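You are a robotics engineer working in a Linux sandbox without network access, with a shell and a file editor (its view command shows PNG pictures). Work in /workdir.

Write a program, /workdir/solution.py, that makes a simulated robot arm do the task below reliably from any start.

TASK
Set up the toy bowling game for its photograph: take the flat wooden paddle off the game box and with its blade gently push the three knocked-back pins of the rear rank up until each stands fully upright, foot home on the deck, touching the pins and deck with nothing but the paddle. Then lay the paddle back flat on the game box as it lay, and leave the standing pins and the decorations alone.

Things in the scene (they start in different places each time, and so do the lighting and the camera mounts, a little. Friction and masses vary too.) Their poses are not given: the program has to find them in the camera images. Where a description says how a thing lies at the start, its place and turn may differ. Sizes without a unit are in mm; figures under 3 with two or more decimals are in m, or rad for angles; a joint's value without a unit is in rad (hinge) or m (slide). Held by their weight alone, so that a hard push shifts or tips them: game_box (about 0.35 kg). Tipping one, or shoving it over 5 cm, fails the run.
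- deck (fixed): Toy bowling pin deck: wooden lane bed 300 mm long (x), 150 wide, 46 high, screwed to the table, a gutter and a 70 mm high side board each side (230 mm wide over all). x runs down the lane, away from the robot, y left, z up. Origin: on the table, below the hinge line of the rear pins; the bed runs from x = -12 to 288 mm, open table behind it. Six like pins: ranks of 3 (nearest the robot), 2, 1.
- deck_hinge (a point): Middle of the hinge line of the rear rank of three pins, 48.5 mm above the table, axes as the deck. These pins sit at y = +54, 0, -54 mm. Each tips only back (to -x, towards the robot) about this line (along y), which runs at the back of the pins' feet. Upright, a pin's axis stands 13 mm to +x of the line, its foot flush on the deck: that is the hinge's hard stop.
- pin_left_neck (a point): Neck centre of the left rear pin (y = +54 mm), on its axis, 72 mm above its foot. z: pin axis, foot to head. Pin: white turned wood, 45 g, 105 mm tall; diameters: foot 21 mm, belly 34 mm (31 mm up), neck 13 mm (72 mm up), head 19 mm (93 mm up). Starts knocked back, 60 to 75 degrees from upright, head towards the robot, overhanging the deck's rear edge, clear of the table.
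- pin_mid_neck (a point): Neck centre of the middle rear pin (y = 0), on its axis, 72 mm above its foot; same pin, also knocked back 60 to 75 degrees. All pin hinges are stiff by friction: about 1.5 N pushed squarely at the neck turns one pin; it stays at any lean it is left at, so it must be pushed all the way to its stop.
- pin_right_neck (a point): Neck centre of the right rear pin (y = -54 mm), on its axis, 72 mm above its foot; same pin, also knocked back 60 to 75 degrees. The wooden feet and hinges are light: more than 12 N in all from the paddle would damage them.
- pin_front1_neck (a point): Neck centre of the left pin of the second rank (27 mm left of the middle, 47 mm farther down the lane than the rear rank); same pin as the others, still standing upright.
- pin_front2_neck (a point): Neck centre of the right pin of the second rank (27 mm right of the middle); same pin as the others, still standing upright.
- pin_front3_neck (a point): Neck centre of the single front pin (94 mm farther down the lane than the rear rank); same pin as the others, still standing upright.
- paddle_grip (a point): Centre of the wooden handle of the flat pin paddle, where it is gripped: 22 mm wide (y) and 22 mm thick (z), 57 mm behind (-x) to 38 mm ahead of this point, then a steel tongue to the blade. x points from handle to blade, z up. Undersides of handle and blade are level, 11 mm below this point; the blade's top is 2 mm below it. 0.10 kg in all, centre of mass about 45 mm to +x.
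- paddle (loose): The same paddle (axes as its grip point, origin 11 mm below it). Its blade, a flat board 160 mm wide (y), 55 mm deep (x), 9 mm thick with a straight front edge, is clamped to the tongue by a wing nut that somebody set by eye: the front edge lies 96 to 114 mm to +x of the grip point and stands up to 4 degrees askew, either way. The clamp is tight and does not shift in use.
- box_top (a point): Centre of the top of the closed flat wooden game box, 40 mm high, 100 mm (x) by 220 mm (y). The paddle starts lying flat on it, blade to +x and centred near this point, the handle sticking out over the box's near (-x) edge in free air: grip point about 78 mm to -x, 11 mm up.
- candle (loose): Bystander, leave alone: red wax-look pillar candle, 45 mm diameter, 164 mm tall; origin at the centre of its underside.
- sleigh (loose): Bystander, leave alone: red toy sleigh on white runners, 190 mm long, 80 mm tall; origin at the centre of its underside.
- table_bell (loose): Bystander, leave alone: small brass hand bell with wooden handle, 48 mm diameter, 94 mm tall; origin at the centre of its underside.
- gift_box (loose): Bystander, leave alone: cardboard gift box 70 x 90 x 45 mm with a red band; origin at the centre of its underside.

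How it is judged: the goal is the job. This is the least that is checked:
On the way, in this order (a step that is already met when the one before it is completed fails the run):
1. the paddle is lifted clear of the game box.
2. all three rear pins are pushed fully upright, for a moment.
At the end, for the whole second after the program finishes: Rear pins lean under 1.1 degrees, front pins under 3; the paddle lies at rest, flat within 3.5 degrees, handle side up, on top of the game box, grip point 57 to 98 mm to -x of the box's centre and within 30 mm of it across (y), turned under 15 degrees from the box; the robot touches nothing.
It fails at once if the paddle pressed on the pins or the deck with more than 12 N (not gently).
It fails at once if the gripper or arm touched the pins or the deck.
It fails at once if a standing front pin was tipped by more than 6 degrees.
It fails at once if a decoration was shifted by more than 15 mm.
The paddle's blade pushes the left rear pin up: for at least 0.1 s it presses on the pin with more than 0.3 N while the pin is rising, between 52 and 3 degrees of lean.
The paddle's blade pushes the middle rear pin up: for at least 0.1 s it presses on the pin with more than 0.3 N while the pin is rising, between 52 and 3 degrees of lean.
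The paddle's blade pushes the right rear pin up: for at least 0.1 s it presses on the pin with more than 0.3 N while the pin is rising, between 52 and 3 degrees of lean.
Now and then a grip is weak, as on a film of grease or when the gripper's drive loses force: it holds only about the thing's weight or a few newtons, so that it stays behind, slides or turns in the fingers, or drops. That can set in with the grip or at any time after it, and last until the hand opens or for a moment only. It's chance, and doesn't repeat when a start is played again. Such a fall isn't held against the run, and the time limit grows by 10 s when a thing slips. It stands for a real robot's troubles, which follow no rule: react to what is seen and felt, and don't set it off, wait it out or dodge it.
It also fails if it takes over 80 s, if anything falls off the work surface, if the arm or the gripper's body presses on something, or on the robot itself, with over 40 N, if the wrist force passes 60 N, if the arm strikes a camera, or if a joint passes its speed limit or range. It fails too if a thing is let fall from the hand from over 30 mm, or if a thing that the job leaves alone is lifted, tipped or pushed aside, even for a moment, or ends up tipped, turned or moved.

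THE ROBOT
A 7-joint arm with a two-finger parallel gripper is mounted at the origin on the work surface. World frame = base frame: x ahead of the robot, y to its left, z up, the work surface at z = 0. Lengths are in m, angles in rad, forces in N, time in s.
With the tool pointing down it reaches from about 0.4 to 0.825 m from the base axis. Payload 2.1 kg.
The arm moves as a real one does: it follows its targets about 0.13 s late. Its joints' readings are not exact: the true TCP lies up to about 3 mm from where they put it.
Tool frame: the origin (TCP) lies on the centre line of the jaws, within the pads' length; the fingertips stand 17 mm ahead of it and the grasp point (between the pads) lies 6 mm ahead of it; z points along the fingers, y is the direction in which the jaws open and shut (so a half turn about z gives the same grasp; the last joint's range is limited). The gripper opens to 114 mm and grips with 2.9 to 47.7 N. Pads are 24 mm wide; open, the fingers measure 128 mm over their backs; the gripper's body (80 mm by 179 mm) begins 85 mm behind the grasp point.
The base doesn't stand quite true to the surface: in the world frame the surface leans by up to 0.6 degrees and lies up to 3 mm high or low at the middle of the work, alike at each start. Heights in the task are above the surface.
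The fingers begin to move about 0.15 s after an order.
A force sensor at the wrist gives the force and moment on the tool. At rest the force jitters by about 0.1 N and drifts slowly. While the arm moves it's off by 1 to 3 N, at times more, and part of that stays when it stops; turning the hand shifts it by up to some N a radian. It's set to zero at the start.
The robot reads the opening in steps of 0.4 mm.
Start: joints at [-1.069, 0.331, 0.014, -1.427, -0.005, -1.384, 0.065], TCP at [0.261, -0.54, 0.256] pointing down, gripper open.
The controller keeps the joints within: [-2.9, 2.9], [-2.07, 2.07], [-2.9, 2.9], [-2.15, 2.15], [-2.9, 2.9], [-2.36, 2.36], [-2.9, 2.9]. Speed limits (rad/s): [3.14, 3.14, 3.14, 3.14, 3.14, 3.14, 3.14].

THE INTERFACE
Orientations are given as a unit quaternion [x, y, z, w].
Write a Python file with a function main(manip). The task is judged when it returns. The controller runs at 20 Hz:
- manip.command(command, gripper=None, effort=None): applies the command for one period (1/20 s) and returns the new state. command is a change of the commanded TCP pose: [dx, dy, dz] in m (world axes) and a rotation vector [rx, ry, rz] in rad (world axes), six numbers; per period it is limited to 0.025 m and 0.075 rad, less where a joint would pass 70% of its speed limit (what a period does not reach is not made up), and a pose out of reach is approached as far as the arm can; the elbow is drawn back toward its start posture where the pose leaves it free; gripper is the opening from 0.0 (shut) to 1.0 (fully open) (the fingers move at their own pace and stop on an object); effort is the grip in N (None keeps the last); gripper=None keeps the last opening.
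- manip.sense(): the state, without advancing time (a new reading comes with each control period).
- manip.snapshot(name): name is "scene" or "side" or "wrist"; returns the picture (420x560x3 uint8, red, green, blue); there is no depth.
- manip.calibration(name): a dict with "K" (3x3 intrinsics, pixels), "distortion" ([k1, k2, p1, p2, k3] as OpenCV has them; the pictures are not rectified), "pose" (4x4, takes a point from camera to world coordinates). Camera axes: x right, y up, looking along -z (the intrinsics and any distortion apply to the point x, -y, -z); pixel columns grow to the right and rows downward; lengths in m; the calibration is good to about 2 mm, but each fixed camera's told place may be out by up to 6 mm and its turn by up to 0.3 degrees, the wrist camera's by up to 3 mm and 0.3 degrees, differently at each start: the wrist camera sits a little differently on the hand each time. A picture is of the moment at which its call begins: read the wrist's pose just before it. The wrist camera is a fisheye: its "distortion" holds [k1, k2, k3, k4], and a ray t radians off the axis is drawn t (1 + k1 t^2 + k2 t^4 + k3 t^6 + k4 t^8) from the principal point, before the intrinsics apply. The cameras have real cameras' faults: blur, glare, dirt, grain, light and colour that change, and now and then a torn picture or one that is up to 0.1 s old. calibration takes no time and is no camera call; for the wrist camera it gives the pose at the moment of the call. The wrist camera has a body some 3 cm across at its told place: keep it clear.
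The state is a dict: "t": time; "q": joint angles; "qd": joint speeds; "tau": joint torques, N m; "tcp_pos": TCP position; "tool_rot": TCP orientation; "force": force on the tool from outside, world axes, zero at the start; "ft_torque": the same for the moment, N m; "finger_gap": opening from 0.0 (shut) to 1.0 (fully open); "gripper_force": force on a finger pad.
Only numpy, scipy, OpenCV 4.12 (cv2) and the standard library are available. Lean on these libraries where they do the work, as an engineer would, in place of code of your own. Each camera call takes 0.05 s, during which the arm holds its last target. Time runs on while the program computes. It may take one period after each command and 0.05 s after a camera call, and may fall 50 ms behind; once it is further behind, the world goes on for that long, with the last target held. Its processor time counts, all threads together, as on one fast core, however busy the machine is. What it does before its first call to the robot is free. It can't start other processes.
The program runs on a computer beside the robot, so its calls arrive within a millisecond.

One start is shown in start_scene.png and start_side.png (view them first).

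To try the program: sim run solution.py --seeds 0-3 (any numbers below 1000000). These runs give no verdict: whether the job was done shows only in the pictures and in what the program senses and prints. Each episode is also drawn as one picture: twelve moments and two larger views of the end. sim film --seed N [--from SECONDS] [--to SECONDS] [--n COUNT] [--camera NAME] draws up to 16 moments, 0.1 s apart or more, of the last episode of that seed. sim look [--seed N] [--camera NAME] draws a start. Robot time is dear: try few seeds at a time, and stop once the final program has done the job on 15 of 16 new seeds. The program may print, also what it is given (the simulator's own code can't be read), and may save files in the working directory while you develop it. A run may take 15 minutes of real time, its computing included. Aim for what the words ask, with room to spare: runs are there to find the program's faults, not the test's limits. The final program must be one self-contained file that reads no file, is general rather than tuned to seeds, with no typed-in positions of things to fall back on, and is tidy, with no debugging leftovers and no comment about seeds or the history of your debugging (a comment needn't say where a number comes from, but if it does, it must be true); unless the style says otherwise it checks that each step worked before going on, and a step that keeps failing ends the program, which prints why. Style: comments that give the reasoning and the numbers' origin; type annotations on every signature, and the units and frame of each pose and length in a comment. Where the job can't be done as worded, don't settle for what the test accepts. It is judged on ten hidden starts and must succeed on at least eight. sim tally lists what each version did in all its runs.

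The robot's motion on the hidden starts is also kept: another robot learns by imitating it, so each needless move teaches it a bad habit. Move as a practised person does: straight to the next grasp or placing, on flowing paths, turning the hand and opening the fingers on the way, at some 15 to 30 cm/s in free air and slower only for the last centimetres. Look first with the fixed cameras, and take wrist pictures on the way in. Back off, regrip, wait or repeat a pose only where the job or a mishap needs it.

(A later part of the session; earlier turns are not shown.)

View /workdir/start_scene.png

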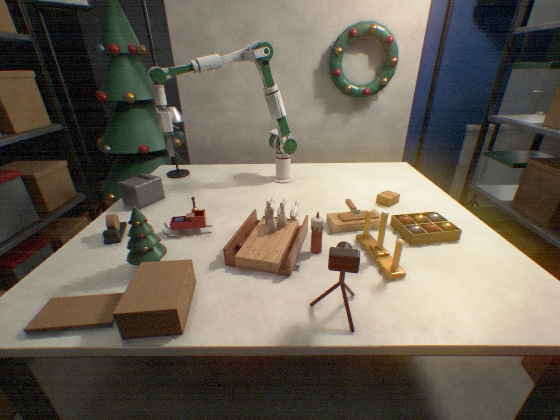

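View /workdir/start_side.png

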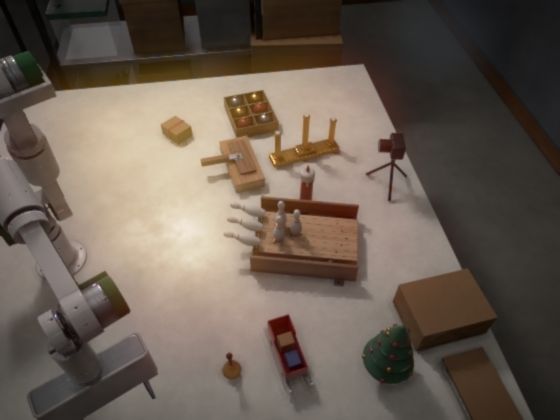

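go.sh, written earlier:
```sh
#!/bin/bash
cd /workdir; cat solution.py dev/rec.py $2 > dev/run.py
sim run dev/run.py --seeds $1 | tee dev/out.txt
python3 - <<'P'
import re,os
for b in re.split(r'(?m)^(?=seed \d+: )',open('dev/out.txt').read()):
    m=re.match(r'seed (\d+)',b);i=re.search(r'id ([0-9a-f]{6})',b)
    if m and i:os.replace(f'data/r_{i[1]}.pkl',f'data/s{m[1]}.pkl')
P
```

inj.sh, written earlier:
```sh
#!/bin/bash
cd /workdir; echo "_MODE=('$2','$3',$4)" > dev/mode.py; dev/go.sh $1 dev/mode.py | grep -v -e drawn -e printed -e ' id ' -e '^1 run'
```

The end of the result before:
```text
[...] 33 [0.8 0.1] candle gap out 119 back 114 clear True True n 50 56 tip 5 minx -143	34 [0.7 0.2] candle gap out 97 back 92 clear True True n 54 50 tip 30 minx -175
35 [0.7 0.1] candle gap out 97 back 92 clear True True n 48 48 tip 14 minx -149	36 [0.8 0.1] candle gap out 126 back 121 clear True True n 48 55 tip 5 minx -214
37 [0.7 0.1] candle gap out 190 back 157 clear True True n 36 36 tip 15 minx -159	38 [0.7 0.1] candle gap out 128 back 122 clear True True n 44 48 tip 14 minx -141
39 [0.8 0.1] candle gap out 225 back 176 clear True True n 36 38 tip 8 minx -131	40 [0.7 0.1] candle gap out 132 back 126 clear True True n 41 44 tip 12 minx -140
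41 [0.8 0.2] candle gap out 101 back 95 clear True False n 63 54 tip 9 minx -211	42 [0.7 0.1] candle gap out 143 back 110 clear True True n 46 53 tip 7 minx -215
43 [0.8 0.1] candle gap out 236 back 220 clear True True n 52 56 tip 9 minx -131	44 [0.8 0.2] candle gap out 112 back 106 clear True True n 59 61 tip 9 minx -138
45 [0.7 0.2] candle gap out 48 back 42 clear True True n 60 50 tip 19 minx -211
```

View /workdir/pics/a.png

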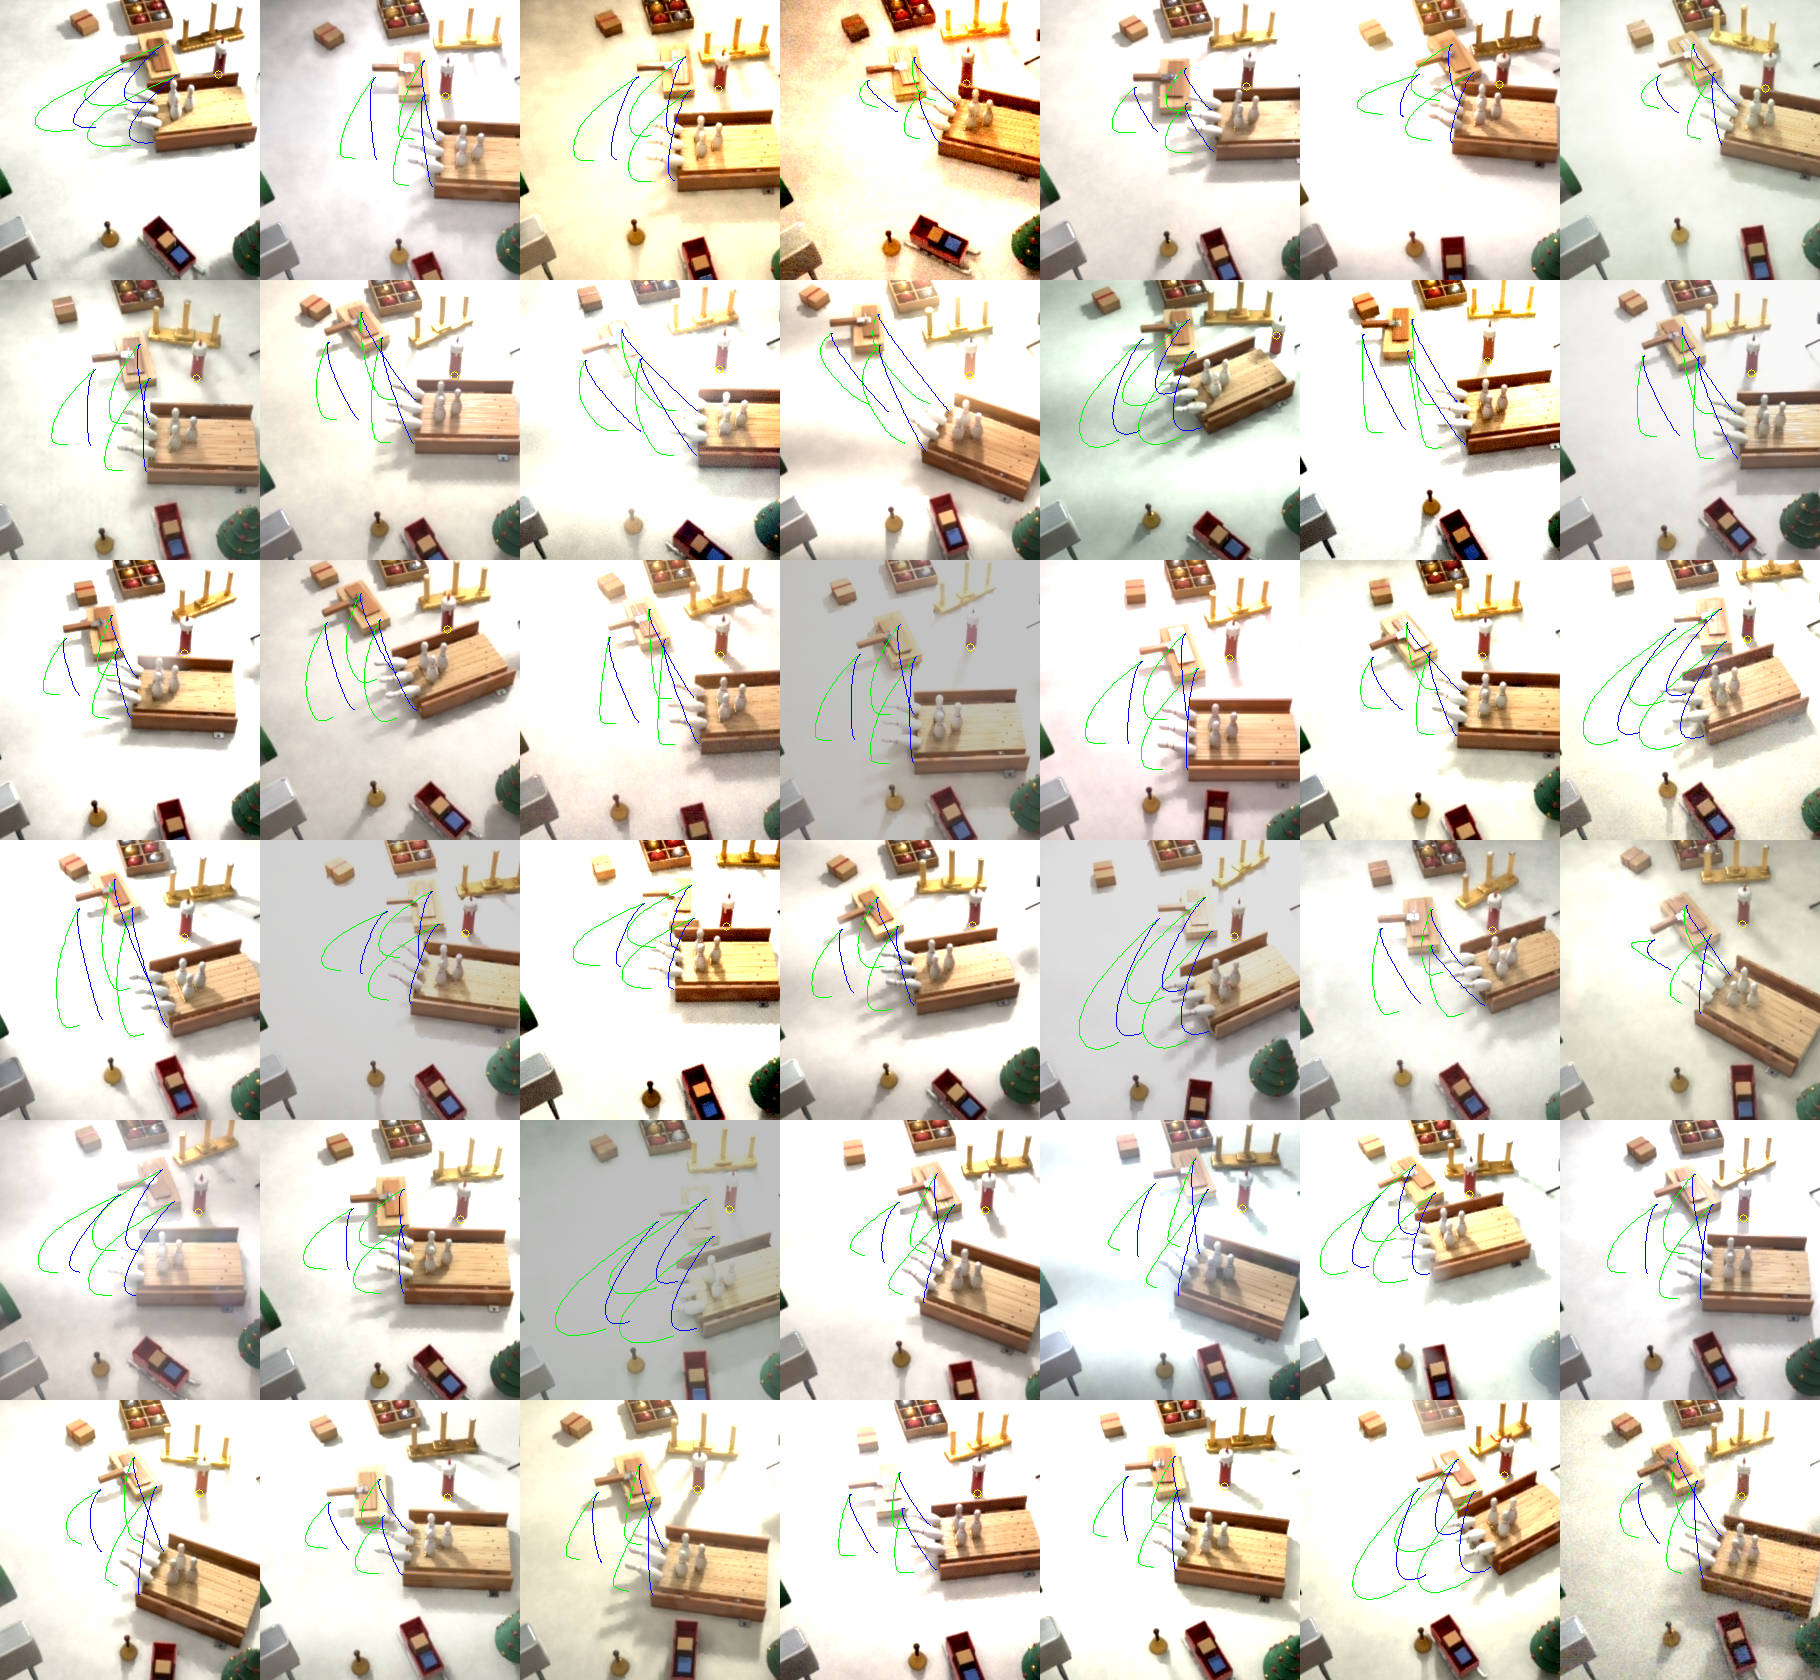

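```bash
cd /workdir && cat dev/head.py; wc -l dev/*.py solution.py
```

```bash
cd /workdir && head -c 29000 dev/tail.py
```

```bash
cd /workdir && tail -c +29001 dev/tail.py; cat dev/t11.py; cat dev/go.sh dev/inj.sh
```

```text
"""Stand the three rear bowling pins up with the paddle, then lay the paddle back.

The side camera finds the deck, the game box and the paddle. The wrist camera then
refines each of them by fitting its known outline to the edges in the picture. The
blade, turned parallel to the hinge line, goes under the pins' heads, follows them
up on an arc and presses them home by feel. Wrist pictures on the way show how the
paddle sits in the fingers: a small slip is allowed for, after a large one the paddle
is laid down and gripped anew, and a dropped paddle is looked for and picked up.

Units are m, rad, N and s. A pose is a 4x4 matrix that takes points from the thing's
own frame to the frame named beside it. Sizes come from the task's description unless
a comment says otherwise.
"""
from __future__ import annotations

import copy
from dataclasses import dataclass
from typing import Any, Callable

import cv2
import numpy as np
from scipy.interpolate import BSpline
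from scipy.optimize import least_squares
from scipy.spatial.transform import Rotation

Array = np.ndarray
DEG = np.pi / 180

# Deck frame (m): origin on the table below the hinge line, x down the lane, z up.
DECK_REAR, DECK_FRONT = -0.012, 0.288
BED_HALF, BED_TOP = 0.075, 0.046
BOARD_HALF, BOARD_TOP = 0.115, 0.070
HINGE_Z = 0.0485
PIN_AXIS_X = 0.013  # an upright pin's axis, ahead of its hinge
REAR_PIN_Y = (0.054, 0.0, -0.054)
FRONT_PIN_XY = ((0.047, 0.027), (0.047, -0.027), (0.094, 0.0))  # from the rear rank
HEAD_UP, HEAD_RADIUS = 0.093, 0.0095  # m, above the foot
# A pin as two ellipsoids: height above the foot, radius, half length (m). The half
# lengths are chosen to pass through the foot's rim and the top of the head.
PIN_LOBES = np.array([[0.031, 0.017, 0.037], [HEAD_UP, HEAD_RADIUS, 0.012]])

# Paddle frame (m): origin at the grip point, x to the blade, z up.
HANDLE_REAR, HANDLE_FRONT, HANDLE_HALF = -0.057, 0.038, 0.011
BLADE_HALF, BLADE_DEPTH, BLADE_TOP = 0.080, 0.055, -0.002
UNDERSIDE = -0.011
MEAN_REACH = 0.105  # grip point to front edge, the middle of 96 to 114 mm

# Box frame (m): origin on the table below the box's centre.
BOX_HALF_X, BOX_HALF_Y, BOX_TOP = 0.050, 0.110, 0.040
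GRIP_ON_BOX = np.array([-0.078, 0.0, BOX_TOP - UNDERSIDE])


class Failure(Exception):
    """The job cannot go on; the message says why."""


class Mishap(Exception):
    """A step went wrong in a way that another try may put right."""


# ---------------------------------------------------------------- geometry


def pose(position: Any = (0, 0, 0), yaw: float = 0, pitch: float = 0, roll: float = 0) -> Array:
    """Pose from a position (m) and z-y-x angles (rad); positive pitch dips the x axis."""
    matrix = np.eye(4)
    matrix[:3, :3] = Rotation.from_euler("ZYX", [yaw, pitch, roll]).as_matrix()
    matrix[:3, 3] = position
    return matrix


def to_pose(values: Array) -> Array:
    """Pose from [x, y, z (m), yaw, pitch, roll (rad), ...]."""
    return pose(values[:3], *values[3:6])


def to_values(frame: Array) -> Array:
    """[x, y, z (m), yaw, pitch, roll (rad)] of a pose."""
    return np.r_[frame[:3, 3], Rotation.from_matrix(frame[:3, :3]).as_euler("ZYX")]


def apply(frame: Array, points: Any) -> Array:
    """Points (..., 3; m) carried from a pose's own frame to its parent frame."""
    return np.asarray(points) @ frame[:3, :3].T + frame[:3, 3]


def grid(*axes: Any) -> Array:
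    """Every combination of the axes' values, one to a row."""
    return np.stack(np.meshgrid(*axes, indexing="ij"), -1).reshape(-1, len(axes))


def level(frame: Array) -> Array:
    """The same pose with no pitch or roll."""
    return pose(frame[:3, 3], to_values(frame)[3])


def square(half_width: float, step: float) -> Array:
    """A square grid of level shifts (x, y, 0; m) around zero."""
    offsets = np.arange(-half_width, half_width + step / 2, step)
    return grid(offsets, offsets, [0])


def varied(values: Array, index: int, changes: Any) -> Array:
    """Copies of the values, one to a row, with each of the changes added at this index."""
    return values + np.outer(changes, np.arange(len(values)) == index)


# ---------------------------------------------------------------- outlines
# An outline is an (n, 2, 3) array of short strokes (m) along a thing's edges. Seen from
# the camera, the side of the edge with the higher tone (see View) lies to the left of each stroke.

STROKE = 0.001  # m


def strokes(start: Any, end: Any, spacing: float) -> Array:
    """Strokes along the straight edge from start to end, `spacing` apart (all m)."""
    start, span = np.asarray(start), np.subtract(end, start)
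    length = np.linalg.norm(span)
    count = max(2, round(length / spacing))
    points = start + (np.arange(count)[:, None] + 0.5) / count * span
    return np.stack([points, points + span * STROKE / length], 1)


def block_outline(low: Any, high: Any, eye: Array, spacing: float, along: Any = (0, 1, 2)) -> Array:
    """Silhouette of a wooden block; its corners and the eye are in its own frame (m).

    A silhouette edge joins a face turned to the eye and one turned away. Only edges
    that run along the listed axes are kept.
    """
    bounds = np.array([low, high], float)
    seen = np.array([eye < bounds[0], eye > bounds[1]])
    edges = [np.empty((0, 2, 3))]
    for axis in along:
        first, second = (axis + 1) % 3, (axis + 2) % 3
        for i, j in ((0, 0), (0, 1), (1, 0), (1, 1)):
            if seen[i, first] != seen[j, second]:
                ends = bounds.copy()
                ends[:, first], ends[:, second] = bounds[i, first], bounds[j, second]
                forward = (i == j) == seen[i, first]
                edges.append(strokes(*(ends if forward else ends[::-1]), spacing))
    return np.concatenate(edges)


def blade_frame(reach: float, skew: float) -> Array:
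    """Pose of the middle of the blade's upper front edge in the paddle frame (m, rad)."""
    # The blade turns about the wing nut, which the pictures show some 40 mm behind the edge.
    return pose((reach, 0.040 * np.sin(skew), BLADE_TOP), skew)


BLADE_BLOCK = ((-BLADE_DEPTH, -BLADE_HALF, UNDERSIDE - BLADE_TOP), (0, BLADE_HALF, 0))  # blade frame
HANDLE_BLOCK = ((HANDLE_REAR, -HANDLE_HALF, UNDERSIDE), (HANDLE_FRONT, HANDLE_HALF, -UNDERSIDE))

# A shape is called with a guess at its parameters, the eye (m, world) and a spacing (m).
# It settles which edges are in sight and returns the function from parameters to their
# outline in the world. The first six parameters are the thing's pose, as in to_pose.
YAW, PITCH, ROLL = 3, 4, 5  # their places among the parameters
Outliner = Callable[[Array], Array]
Shape = Callable[[Array, Array, float], Outliner]


def box_shape(guess: Array, eye: Array, spacing: float) -> Outliner:
    """The game box."""
    eye = apply(np.linalg.inv(to_pose(guess)), eye)
    edges = block_outline((-BOX_HALF_X, -BOX_HALF_Y, 0), (BOX_HALF_X, BOX_HALF_Y, BOX_TOP), eye, spacing)
    return lambda values: apply(to_pose(values), edges)


def paddle_shape(guess: Array, eye: Array, spacing: float) -> Outliner:
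    """The paddle; two more parameters give the blade's reach (m) and skew (rad)."""
    eye = apply(np.linalg.inv(to_pose(guess)), eye)
    # The handle's edges are rounded, so it looks a little smaller than it is. Its front
    # end shows where the steel tongue comes out of it, at about half its height.
    handle = block_outline(*np.add(HANDLE_BLOCK, [[0.0005], [-0.0005]]), eye, spacing, along=(0, 1))
    front = strokes((HANDLE_FRONT, -0.008, 0.002), (HANDLE_FRONT, 0.008, 0.002), spacing / 2)
    handle = np.concatenate([handle[handle[:, 0, 0] < HANDLE_FRONT - 0.001], front])
    blade_eye = apply(np.linalg.inv(blade_frame(*guess[6:])), eye)
    blade = block_outline(*BLADE_BLOCK, blade_eye, spacing, along=(0, 1))
    # The grey clamp covers the middle of the rear edge and is a good mark itself. As
    # measured in pictures, it is 30 mm square and 3 mm thick, and the tongue on top of it
    # ends 77 mm from the grip point.
    blade = blade[(blade[:, 0, 0] > -BLADE_DEPTH / 2) | (np.abs(blade[:, 0, 1]) > 0.018)]
    tip = max(-0.026, 0.077 - guess[6])
    sides = (((-0.054, 0.015), (-0.027, 0.015)), ((tip, 0.01), (tip, -0.01)), ((-0.027, -0.015), (-0.054, -0.015)))
    blade = np.concatenate([blade, *(strokes((*start, 0.003), (*end, 0.003), spacing * 0.7) for start, end in sides)])
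    return lambda values: apply(
        to_pose(values), np.concatenate([handle, apply(blade_frame(*values[6:]), blade)]))


def lobe_frames(leans: Array) -> Array:
    """(12, 4, 4) maps from the unit ball to the pins' bellies and heads, deck frame (m)."""
    hinges = [(0.0, y) for y in REAR_PIN_Y] + list(FRONT_PIN_XY)
    pins = np.tile(np.eye(4), (6, 1, 1))
    pins[:3, :3, :3] = Rotation.from_rotvec(np.outer(leans, (0, -1, 0))).as_matrix()
    pins[:, :2, 3], pins[:, 2, 3] = hinges, HINGE_Z
    lobes = np.array([np.diag([radius, radius, half, 1]) for _, radius, half in PIN_LOBES])
    lobes[:, 0, 3], lobes[:, 2, 3] = PIN_AXIS_X, PIN_LOBES[:, 0] + BED_TOP - HINGE_Z
    return (pins[:, None] @ lobes).reshape(12, 4, 4)


def deck_shape(guess: Array, eye: Array, spacing: float) -> Outliner:
    """The deck and its pins; three more parameters give the rear pins' leans (rad)."""
    eye = apply(np.linalg.inv(to_pose(guess)), eye)
    wide = 2 * spacing
    bed = block_outline((DECK_REAR, -BED_HALF, 0), (DECK_FRONT, BED_HALF, BED_TOP), eye, wide, along=(1,))
    boards = block_outline((DECK_REAR, -BOARD_HALF, 0), (DECK_FRONT, BOARD_HALF, BOARD_TOP), eye, wide, along=(0, 2))
    wood = np.concatenate([
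        bed, boards,  # then the bed's sides: the gutters are darker than the bed
        strokes((DECK_REAR, BED_HALF, BED_TOP), (DECK_FRONT, BED_HALF, BED_TOP), wide),
        strokes((DECK_FRONT, -BED_HALF, BED_TOP), (DECK_REAR, -BED_HALF, BED_TOP), wide)])

    # Each lobe's silhouette is a circle on its unit ball, square to the line of sight.
    # The pins are white, so the strokes run clockwise.
    to_ball = np.linalg.inv(lobe_frames(guess[6:]))
    eyes = to_ball[:, :3, :3] @ eye + to_ball[:, :3, 3]
    sight = eyes / np.linalg.norm(eyes, axis=1, keepdims=True)
    across = np.cross(sight, (0.6, 0.8, 0))
    across /= np.linalg.norm(across, axis=1, keepdims=True)
    turn = np.arange(0, 2 * np.pi, spacing / 0.015)[:, None, None] - np.array([0, 0.05])[:, None]
    rims = (np.cos(turn) * across[:, None, None] + np.sin(turn) * np.cross(sight, across)[:, None, None])
    # Towards the foot and the neck a pin is not an ellipsoid.
    height = rims[:, :, 0, 2]
    true_to_pin = (height > -0.6) & ((height < 0.6) | (np.arange(12) % 2 == 1)[:, None])

    def in_deck(leans: Array) -> Array:
        frames = lobe_frames(leans)
        pins = rims @ frames[:, None, :3, :3].swapaxes(2, 3) + frames[:, None, None, :3, 3]
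        return np.concatenate([wood, pins[true_to_pin]])

    # Drop strokes on or just beside another lobe: hidden, or white against white.
    rays = (in_deck(guess[6:])[:, 0] - eye) @ to_ball[:, :3, :3].swapaxes(1, 2)
    miss = np.linalg.norm(np.cross(rays, eyes[:, None]), axis=2) / np.linalg.norm(rays, axis=2)
    owner = np.r_[np.full(len(wood), -1), np.nonzero(true_to_pin)[0]]
    clear = ((miss > 1.1) | (owner == np.arange(12)[:, None])).all(0)
    return lambda values: apply(to_pose(values), in_deck(values[6:])[clear])


# ---------------------------------------------------------------- pictures


@dataclass
class Fit:
    """A shape fitted to a picture."""

    values: Array  # the shape's parameters (m, rad), pose in the world first
    support: float  # share of the outline in sight that lies on an edge of the picture

    @property
    def frame(self) -> Array:
        """The thing's pose in the world."""
        return to_pose(self.values)


# Weights of log red, green and blue that make a picture's `tone`. Steps in a logarithm
# hardly depend on how bright the light is or what colour it has.
# Warmth and some darkness: rises from pins and table, to box and lane bed, to side boards.
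WOOD = np.array([1.0, -0.4, -0.9])
# Red against yellow: sets the paddle off from the box as well, even under sheen or shadow.
REDNESS = np.array([1.5, -2.2, 0.7])


class View:
    """A picture freed of lens distortion and reduced to one channel, `tone`, WOOD at first."""

    def __init__(self, picture: Array, calibration: dict[str, Array]) -> None:
        lens, distortion = calibration["K"], calibration["distortion"]
        straight, size = lens.copy(), picture.shape[1::-1]
        usable = np.ones(picture.shape[:2], np.uint8)
        if len(distortion) == 4:  # the wrist camera
            usable[350:] = 0  # these rows show the gripper's body
            straight[:2, 2], size = (380, 340), (760, 480)  # straightened, a fisheye needs more room
            self.maps = cv2.fisheye.initUndistortRectifyMap(lens, distortion, None, straight, size, cv2.CV_32FC1)
        else:
            self.maps = cv2.initUndistortRectifyMap(lens, distortion, None, straight, size, cv2.CV_32FC1)
        colour = cv2.GaussianBlur(picture.astype(np.float32), (0, 0), 0.7)
        self.logs = np.log(colour + 0.1 * np.median(colour[::4, ::4]) + 2)  # the offset tames grain in the dark
        self.tone = self.straightened(cv2.transform(self.logs, WOOD[None]))
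        self.usable = cv2.erode(cv2.remap(usable, *self.maps, cv2.INTER_NEAREST), np.ones((7, 7)), borderValue=0)
        self.eye = calibration["pose"][:3, 3]  # m, world
        # World to pixels; the told camera axes have y up and look along -z.
        self.matrix = straight @ np.diag([1, -1, -1]) @ np.linalg.inv(calibration["pose"])[:3]

    def straightened(self, channel: Array) -> Array:
        """A channel of the raw picture with the lens distortion taken out."""
        return cv2.remap(channel, *self.maps, cv2.INTER_LINEAR, borderMode=cv2.BORDER_REPLICATE)

    def reddened(self) -> View:
        """The same picture with REDNESS for its tone, smoothed once more as that is grainy."""
        view = copy.copy(self)
        view.tone = self.straightened(cv2.GaussianBlur(cv2.transform(self.logs, REDNESS[None]), (0, 0), 0.7))
        return view

    def silhouettes(self) -> View:
        """The same picture with a tone that only tells wood from table, even under glare."""
        view = copy.copy(self)
        warmth = self.logs[..., 0] - self.logs[..., 2]
        table = cv2.morphologyEx(cv2.blur(warmth, (7, 7)), cv2.MORPH_OPEN, np.ones((91, 91)))
        warmth = np.maximum(warmth - table, 0)
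        view.tone = self.straightened(0.4 * warmth / (warmth + 0.2))  # saturated: no edges inside a thing
        return view

    def project(self, points: Array) -> Array:
        """Pixels (..., 2) of world points (..., 3; m)."""
        image = points @ self.matrix[:, :3].T + self.matrix[:, 3]
        return image[..., :2] / np.maximum(image[..., 2:], 1e-3)

    def within(self, frame: Array) -> View:
        """The same picture, with the frame that has this world pose in the world's place."""
        view = copy.copy(self)
        view.matrix, view.eye = self.matrix @ frame, apply(np.linalg.inv(frame), self.eye)
        return view

    def hide(self, frame: Array, block: Any) -> None:
        """Ignore what lies behind a block (two corners, m) that has this world pose."""
        corners = self.project(apply(frame, grid(*np.transpose(block))))
        hull = cv2.convexHull(np.clip(corners, -5000, 5000).astype(np.int32))
        cv2.fillConvexPoly(self.usable, hull, 0)
        cv2.polylines(self.usable, [hull], True, 0, 7)

    @staticmethod
    def sample(image: Array, pixels: Array) -> Array:
        """The image's values at (n, m, 2) pixels, zero outside it."""
        return cv2.remap(image, pixels.astype(np.float32), None, cv2.INTER_LINEAR)

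    def edges(self, outline: Array) -> tuple[Array, Array]:
        """Pixels of an outline's strokes, and unit normals towards the higher tone."""
        pixels = self.project(outline)
        run = pixels[..., 1, :] - pixels[..., 0, :]
        run /= np.hypot(run[..., :1], run[..., 1:]) + 1e-9
        return pixels[..., 0, :], run[..., ::-1] * (1, -1)

    def search(self, shape: Shape, guesses: Array, shifts: Array, reach: float, keep: int = 1) -> list[Array]:
        """The best few distinct parameters, of every guess moved by every shift (x, y, z; m).

        Each scores by the step in tone across its outline, `reach` pixels to either side.
        """
        tone = cv2.GaussianBlur(self.tone, (0, 0), reach / 2)
        tone[self.usable == 0] = np.nan
        # Shifting a thing adds the same vector to all its homogeneous pixels.
        slides = (shifts @ self.matrix[:, :3].T).astype(np.float32)
        scores = np.empty((len(shifts), len(guesses)))
        for k, guess in enumerate(guesses):
            outline = shape(guess, self.eye, 0.018)(guess)
            across, down = (reach * self.edges(outline)[1].T).astype(np.float32)
            image = (outline[:, 0] @ self.matrix[:, :3].T + self.matrix[:, 3]).astype(np.float32)
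            u, v, depth = (slides[:, axis, None] + image[:, axis] for axis in range(3))
            u, v = u / depth, v / depth
            high, low = (cv2.remap(tone, u + side * across, v + side * down, cv2.INTER_NEAREST,
                                   borderValue=np.nan) for side in (1, -1))
            # Capping the step keeps one strong edge from outvoting a whole outline.
            scores[:, k] = cv2.patchNaNs(np.clip(high - low, -0.1, 0.1), 0).mean(1)
        found = []
        for _ in range(keep):
            shift, k = np.unravel_index(np.argmax(scores), scores.shape)
            scores[np.linalg.norm(shifts - shifts[shift], axis=1) < 0.02] = -1
            found.append(np.r_[guesses[k][:3] + shifts[shift], guesses[k][3:]])
        return found

    def fit(self, shape: Shape, guess: Array, spread: Any, reaches: Any = (8, 4, 2.5)) -> Fit:
        """Pull a shape onto the edges within each of `reaches` pixels in turn.

        `spread` is how far each parameter may plausibly be from the guess (m, rad).
        """
        spread = np.asarray(spread, float)
        values, support = guess.copy(), 0.0
        for reach in reaches:
            outliner = shape(values, self.eye, 0.005)
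            pixels, normals = self.edges(outliner(values))
            in_sight = self.sample(self.usable, pixels[None])[0] > 0
            offsets, strength = self.nearest_edges(pixels, normals, reach)
            use = in_sight & (strength > 0.02)
            if use.sum() < 20:
                return Fit(guess, 0.0)
            # The strokes' shifts in pixels are linear in a small change of the parameters.
            slopes = np.stack([((self.project(outliner(values + nudge)[:, 0]) - pixels) * normals).sum(1)
                               for nudge in np.diag(spread * 0.01)], 1) / 0.01
            weight = np.minimum(strength[use] / 0.08, 1) / (reach / 4)
            system = np.vstack([slopes[use] * weight[:, None], np.eye(len(guess))])
            wanted = np.r_[offsets[use] * weight, (guess - values) / spread]
            count = use.sum()
            change = least_squares(
                lambda x: system @ x - wanted, np.zeros(len(guess)), lambda x: system,
                loss=lambda squares: outlier_loss(squares, count), max_nfev=12, ftol=1e-4).x
            values = values + change * spread
            support = (np.abs(slopes @ change - offsets)[use] < 1.2).sum() / in_sight.sum()
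        return Fit(values, support)

    def nearest_edges(self, pixels: Array, normals: Array, reach: float) -> tuple[Array, Array]:
        """Offset (pixels) and steepness (tone per pixel) of the best edge along each normal."""
        steps = np.arange(-reach - 1, reach + 1.01, 0.5)
        line = pixels[:, None] + steps[:, None] * normals[:, None]
        side = 1.5 * normals[:, None, ::-1] * (1, -1)  # three parallel lines average the grain out
        profile = sum(self.sample(self.tone, line + k * side) for k in (-1, 0, 1)) / 3
        slope = profile[:, 2:] - profile[:, :-2]
        inner = slope[:, 1:-1]
        peaks = np.where((inner >= slope[:, :-2]) & (inner > slope[:, 2:]), inner, 0)
        best = np.argmax(peaks * (1 - 0.5 * (steps[2:-2] / reach) ** 2), 1)
        rows = np.arange(len(best))
        before, top, after = (slope[rows, best + k] for k in range(3))
        shift = (after - before) / np.maximum(2 * (2 * top - before - after), 1e-6)  # a parabola's apex
        return steps[best + 2] + 0.5 * np.clip(shift, -1, 1), peaks[rows, best]


def outlier_loss(squares: Array, count: int) -> Array:
    """Loss for least_squares: Cauchy on the first `count` terms (edges), square on the rest (priors)."""
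    loss = np.array([np.log1p(squares), 1 / (1 + squares), np.zeros_like(squares)])
    loss[0, count:], loss[1, count:] = squares[count:], 1
    return loss


# ---------------------------------------------------------------- first look

FIXED = 1e-5  # a spread that holds a parameter still


def box_with_handle_shape(guess: Array, eye: Array, spacing: float) -> Outliner:
    """The game box and the handle that sticks out over its edge, which no other box has.

    The blade is left out: from afar a sheen can make it look paler than the box.
    """
    overhang = (HANDLE_BLOCK[0], (-BOX_HALF_X - GRIP_ON_BOX[0], *HANDLE_BLOCK[1][1:]))
    handle = block_outline(*(GRIP_ON_BOX + overhang), apply(np.linalg.inv(to_pose(guess)), eye), spacing / 3)
    handle = handle[handle[:, 0, 0] < -BOX_HALF_X - 0.005]
    box = box_shape(guess, eye, spacing)
    return lambda values: np.concatenate([box(values), apply(to_pose(values), handle)])


def best_fit(view: View, shape: Shape, starts: list[Array], spread: Any, reaches: Any = (8, 4, 2.5)) -> Fit:
    """The best supported of the fits from several starts; the arguments are as in View.fit."""
    return max((view.fit(shape, start, spread, reaches) for start in starts), key=lambda fit: fit.support)


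def find_on_table(view: View, shape: Shape, extras: Any, extra_spread: Any) -> Fit:
    """Search the arm's reach for a thing that stands on the table and fit the best few places.

    Deck and box point away from the robot, so only yaws within 54 degrees of x are tried.
    """
    spots = grid(np.arange(0.3, 0.9, 0.01), np.arange(-0.6, 0.6, 0.01), [0])  # m, world
    spots = spots[np.abs(np.linalg.norm(spots, axis=1) - 0.68) < 0.22]
    middle = spots.mean(0)
    guesses = varied(np.r_[middle, 0, 0, 0, extras], YAW, np.arange(-54, 55, 6) * DEG)
    starts = view.search(shape, guesses, spots - middle, 2.5, keep=3)
    return best_fit(view, shape, starts, np.r_[0.01, 0.01, FIXED, 0.1, FIXED, FIXED, extra_spread], (4, 2.5))
     1 dev/audit.py
    41 dev/explore.py
     7 dev/fix.py
    10 dev/grab.py
   442 dev/head.py
    10 dev/kin.py
     1 dev/mode.py
    14 dev/multi.py
    58 dev/rec.py
  1157 dev/run.py
    31 dev/show.py
    28 dev/t1.py
    10 dev/t10.py
    26 dev/t11.py
     8 dev/t2.py
    26 dev/t3.py
    14 dev/t4.py
    16 dev/t5.py
     7 dev/t6.py
     5 dev/t7.py
    19 dev/t8.py
    23 dev/t9.py
   667 dev/tail.py
    16 dev/u.py
  1109 solution.py
  3746 total
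```

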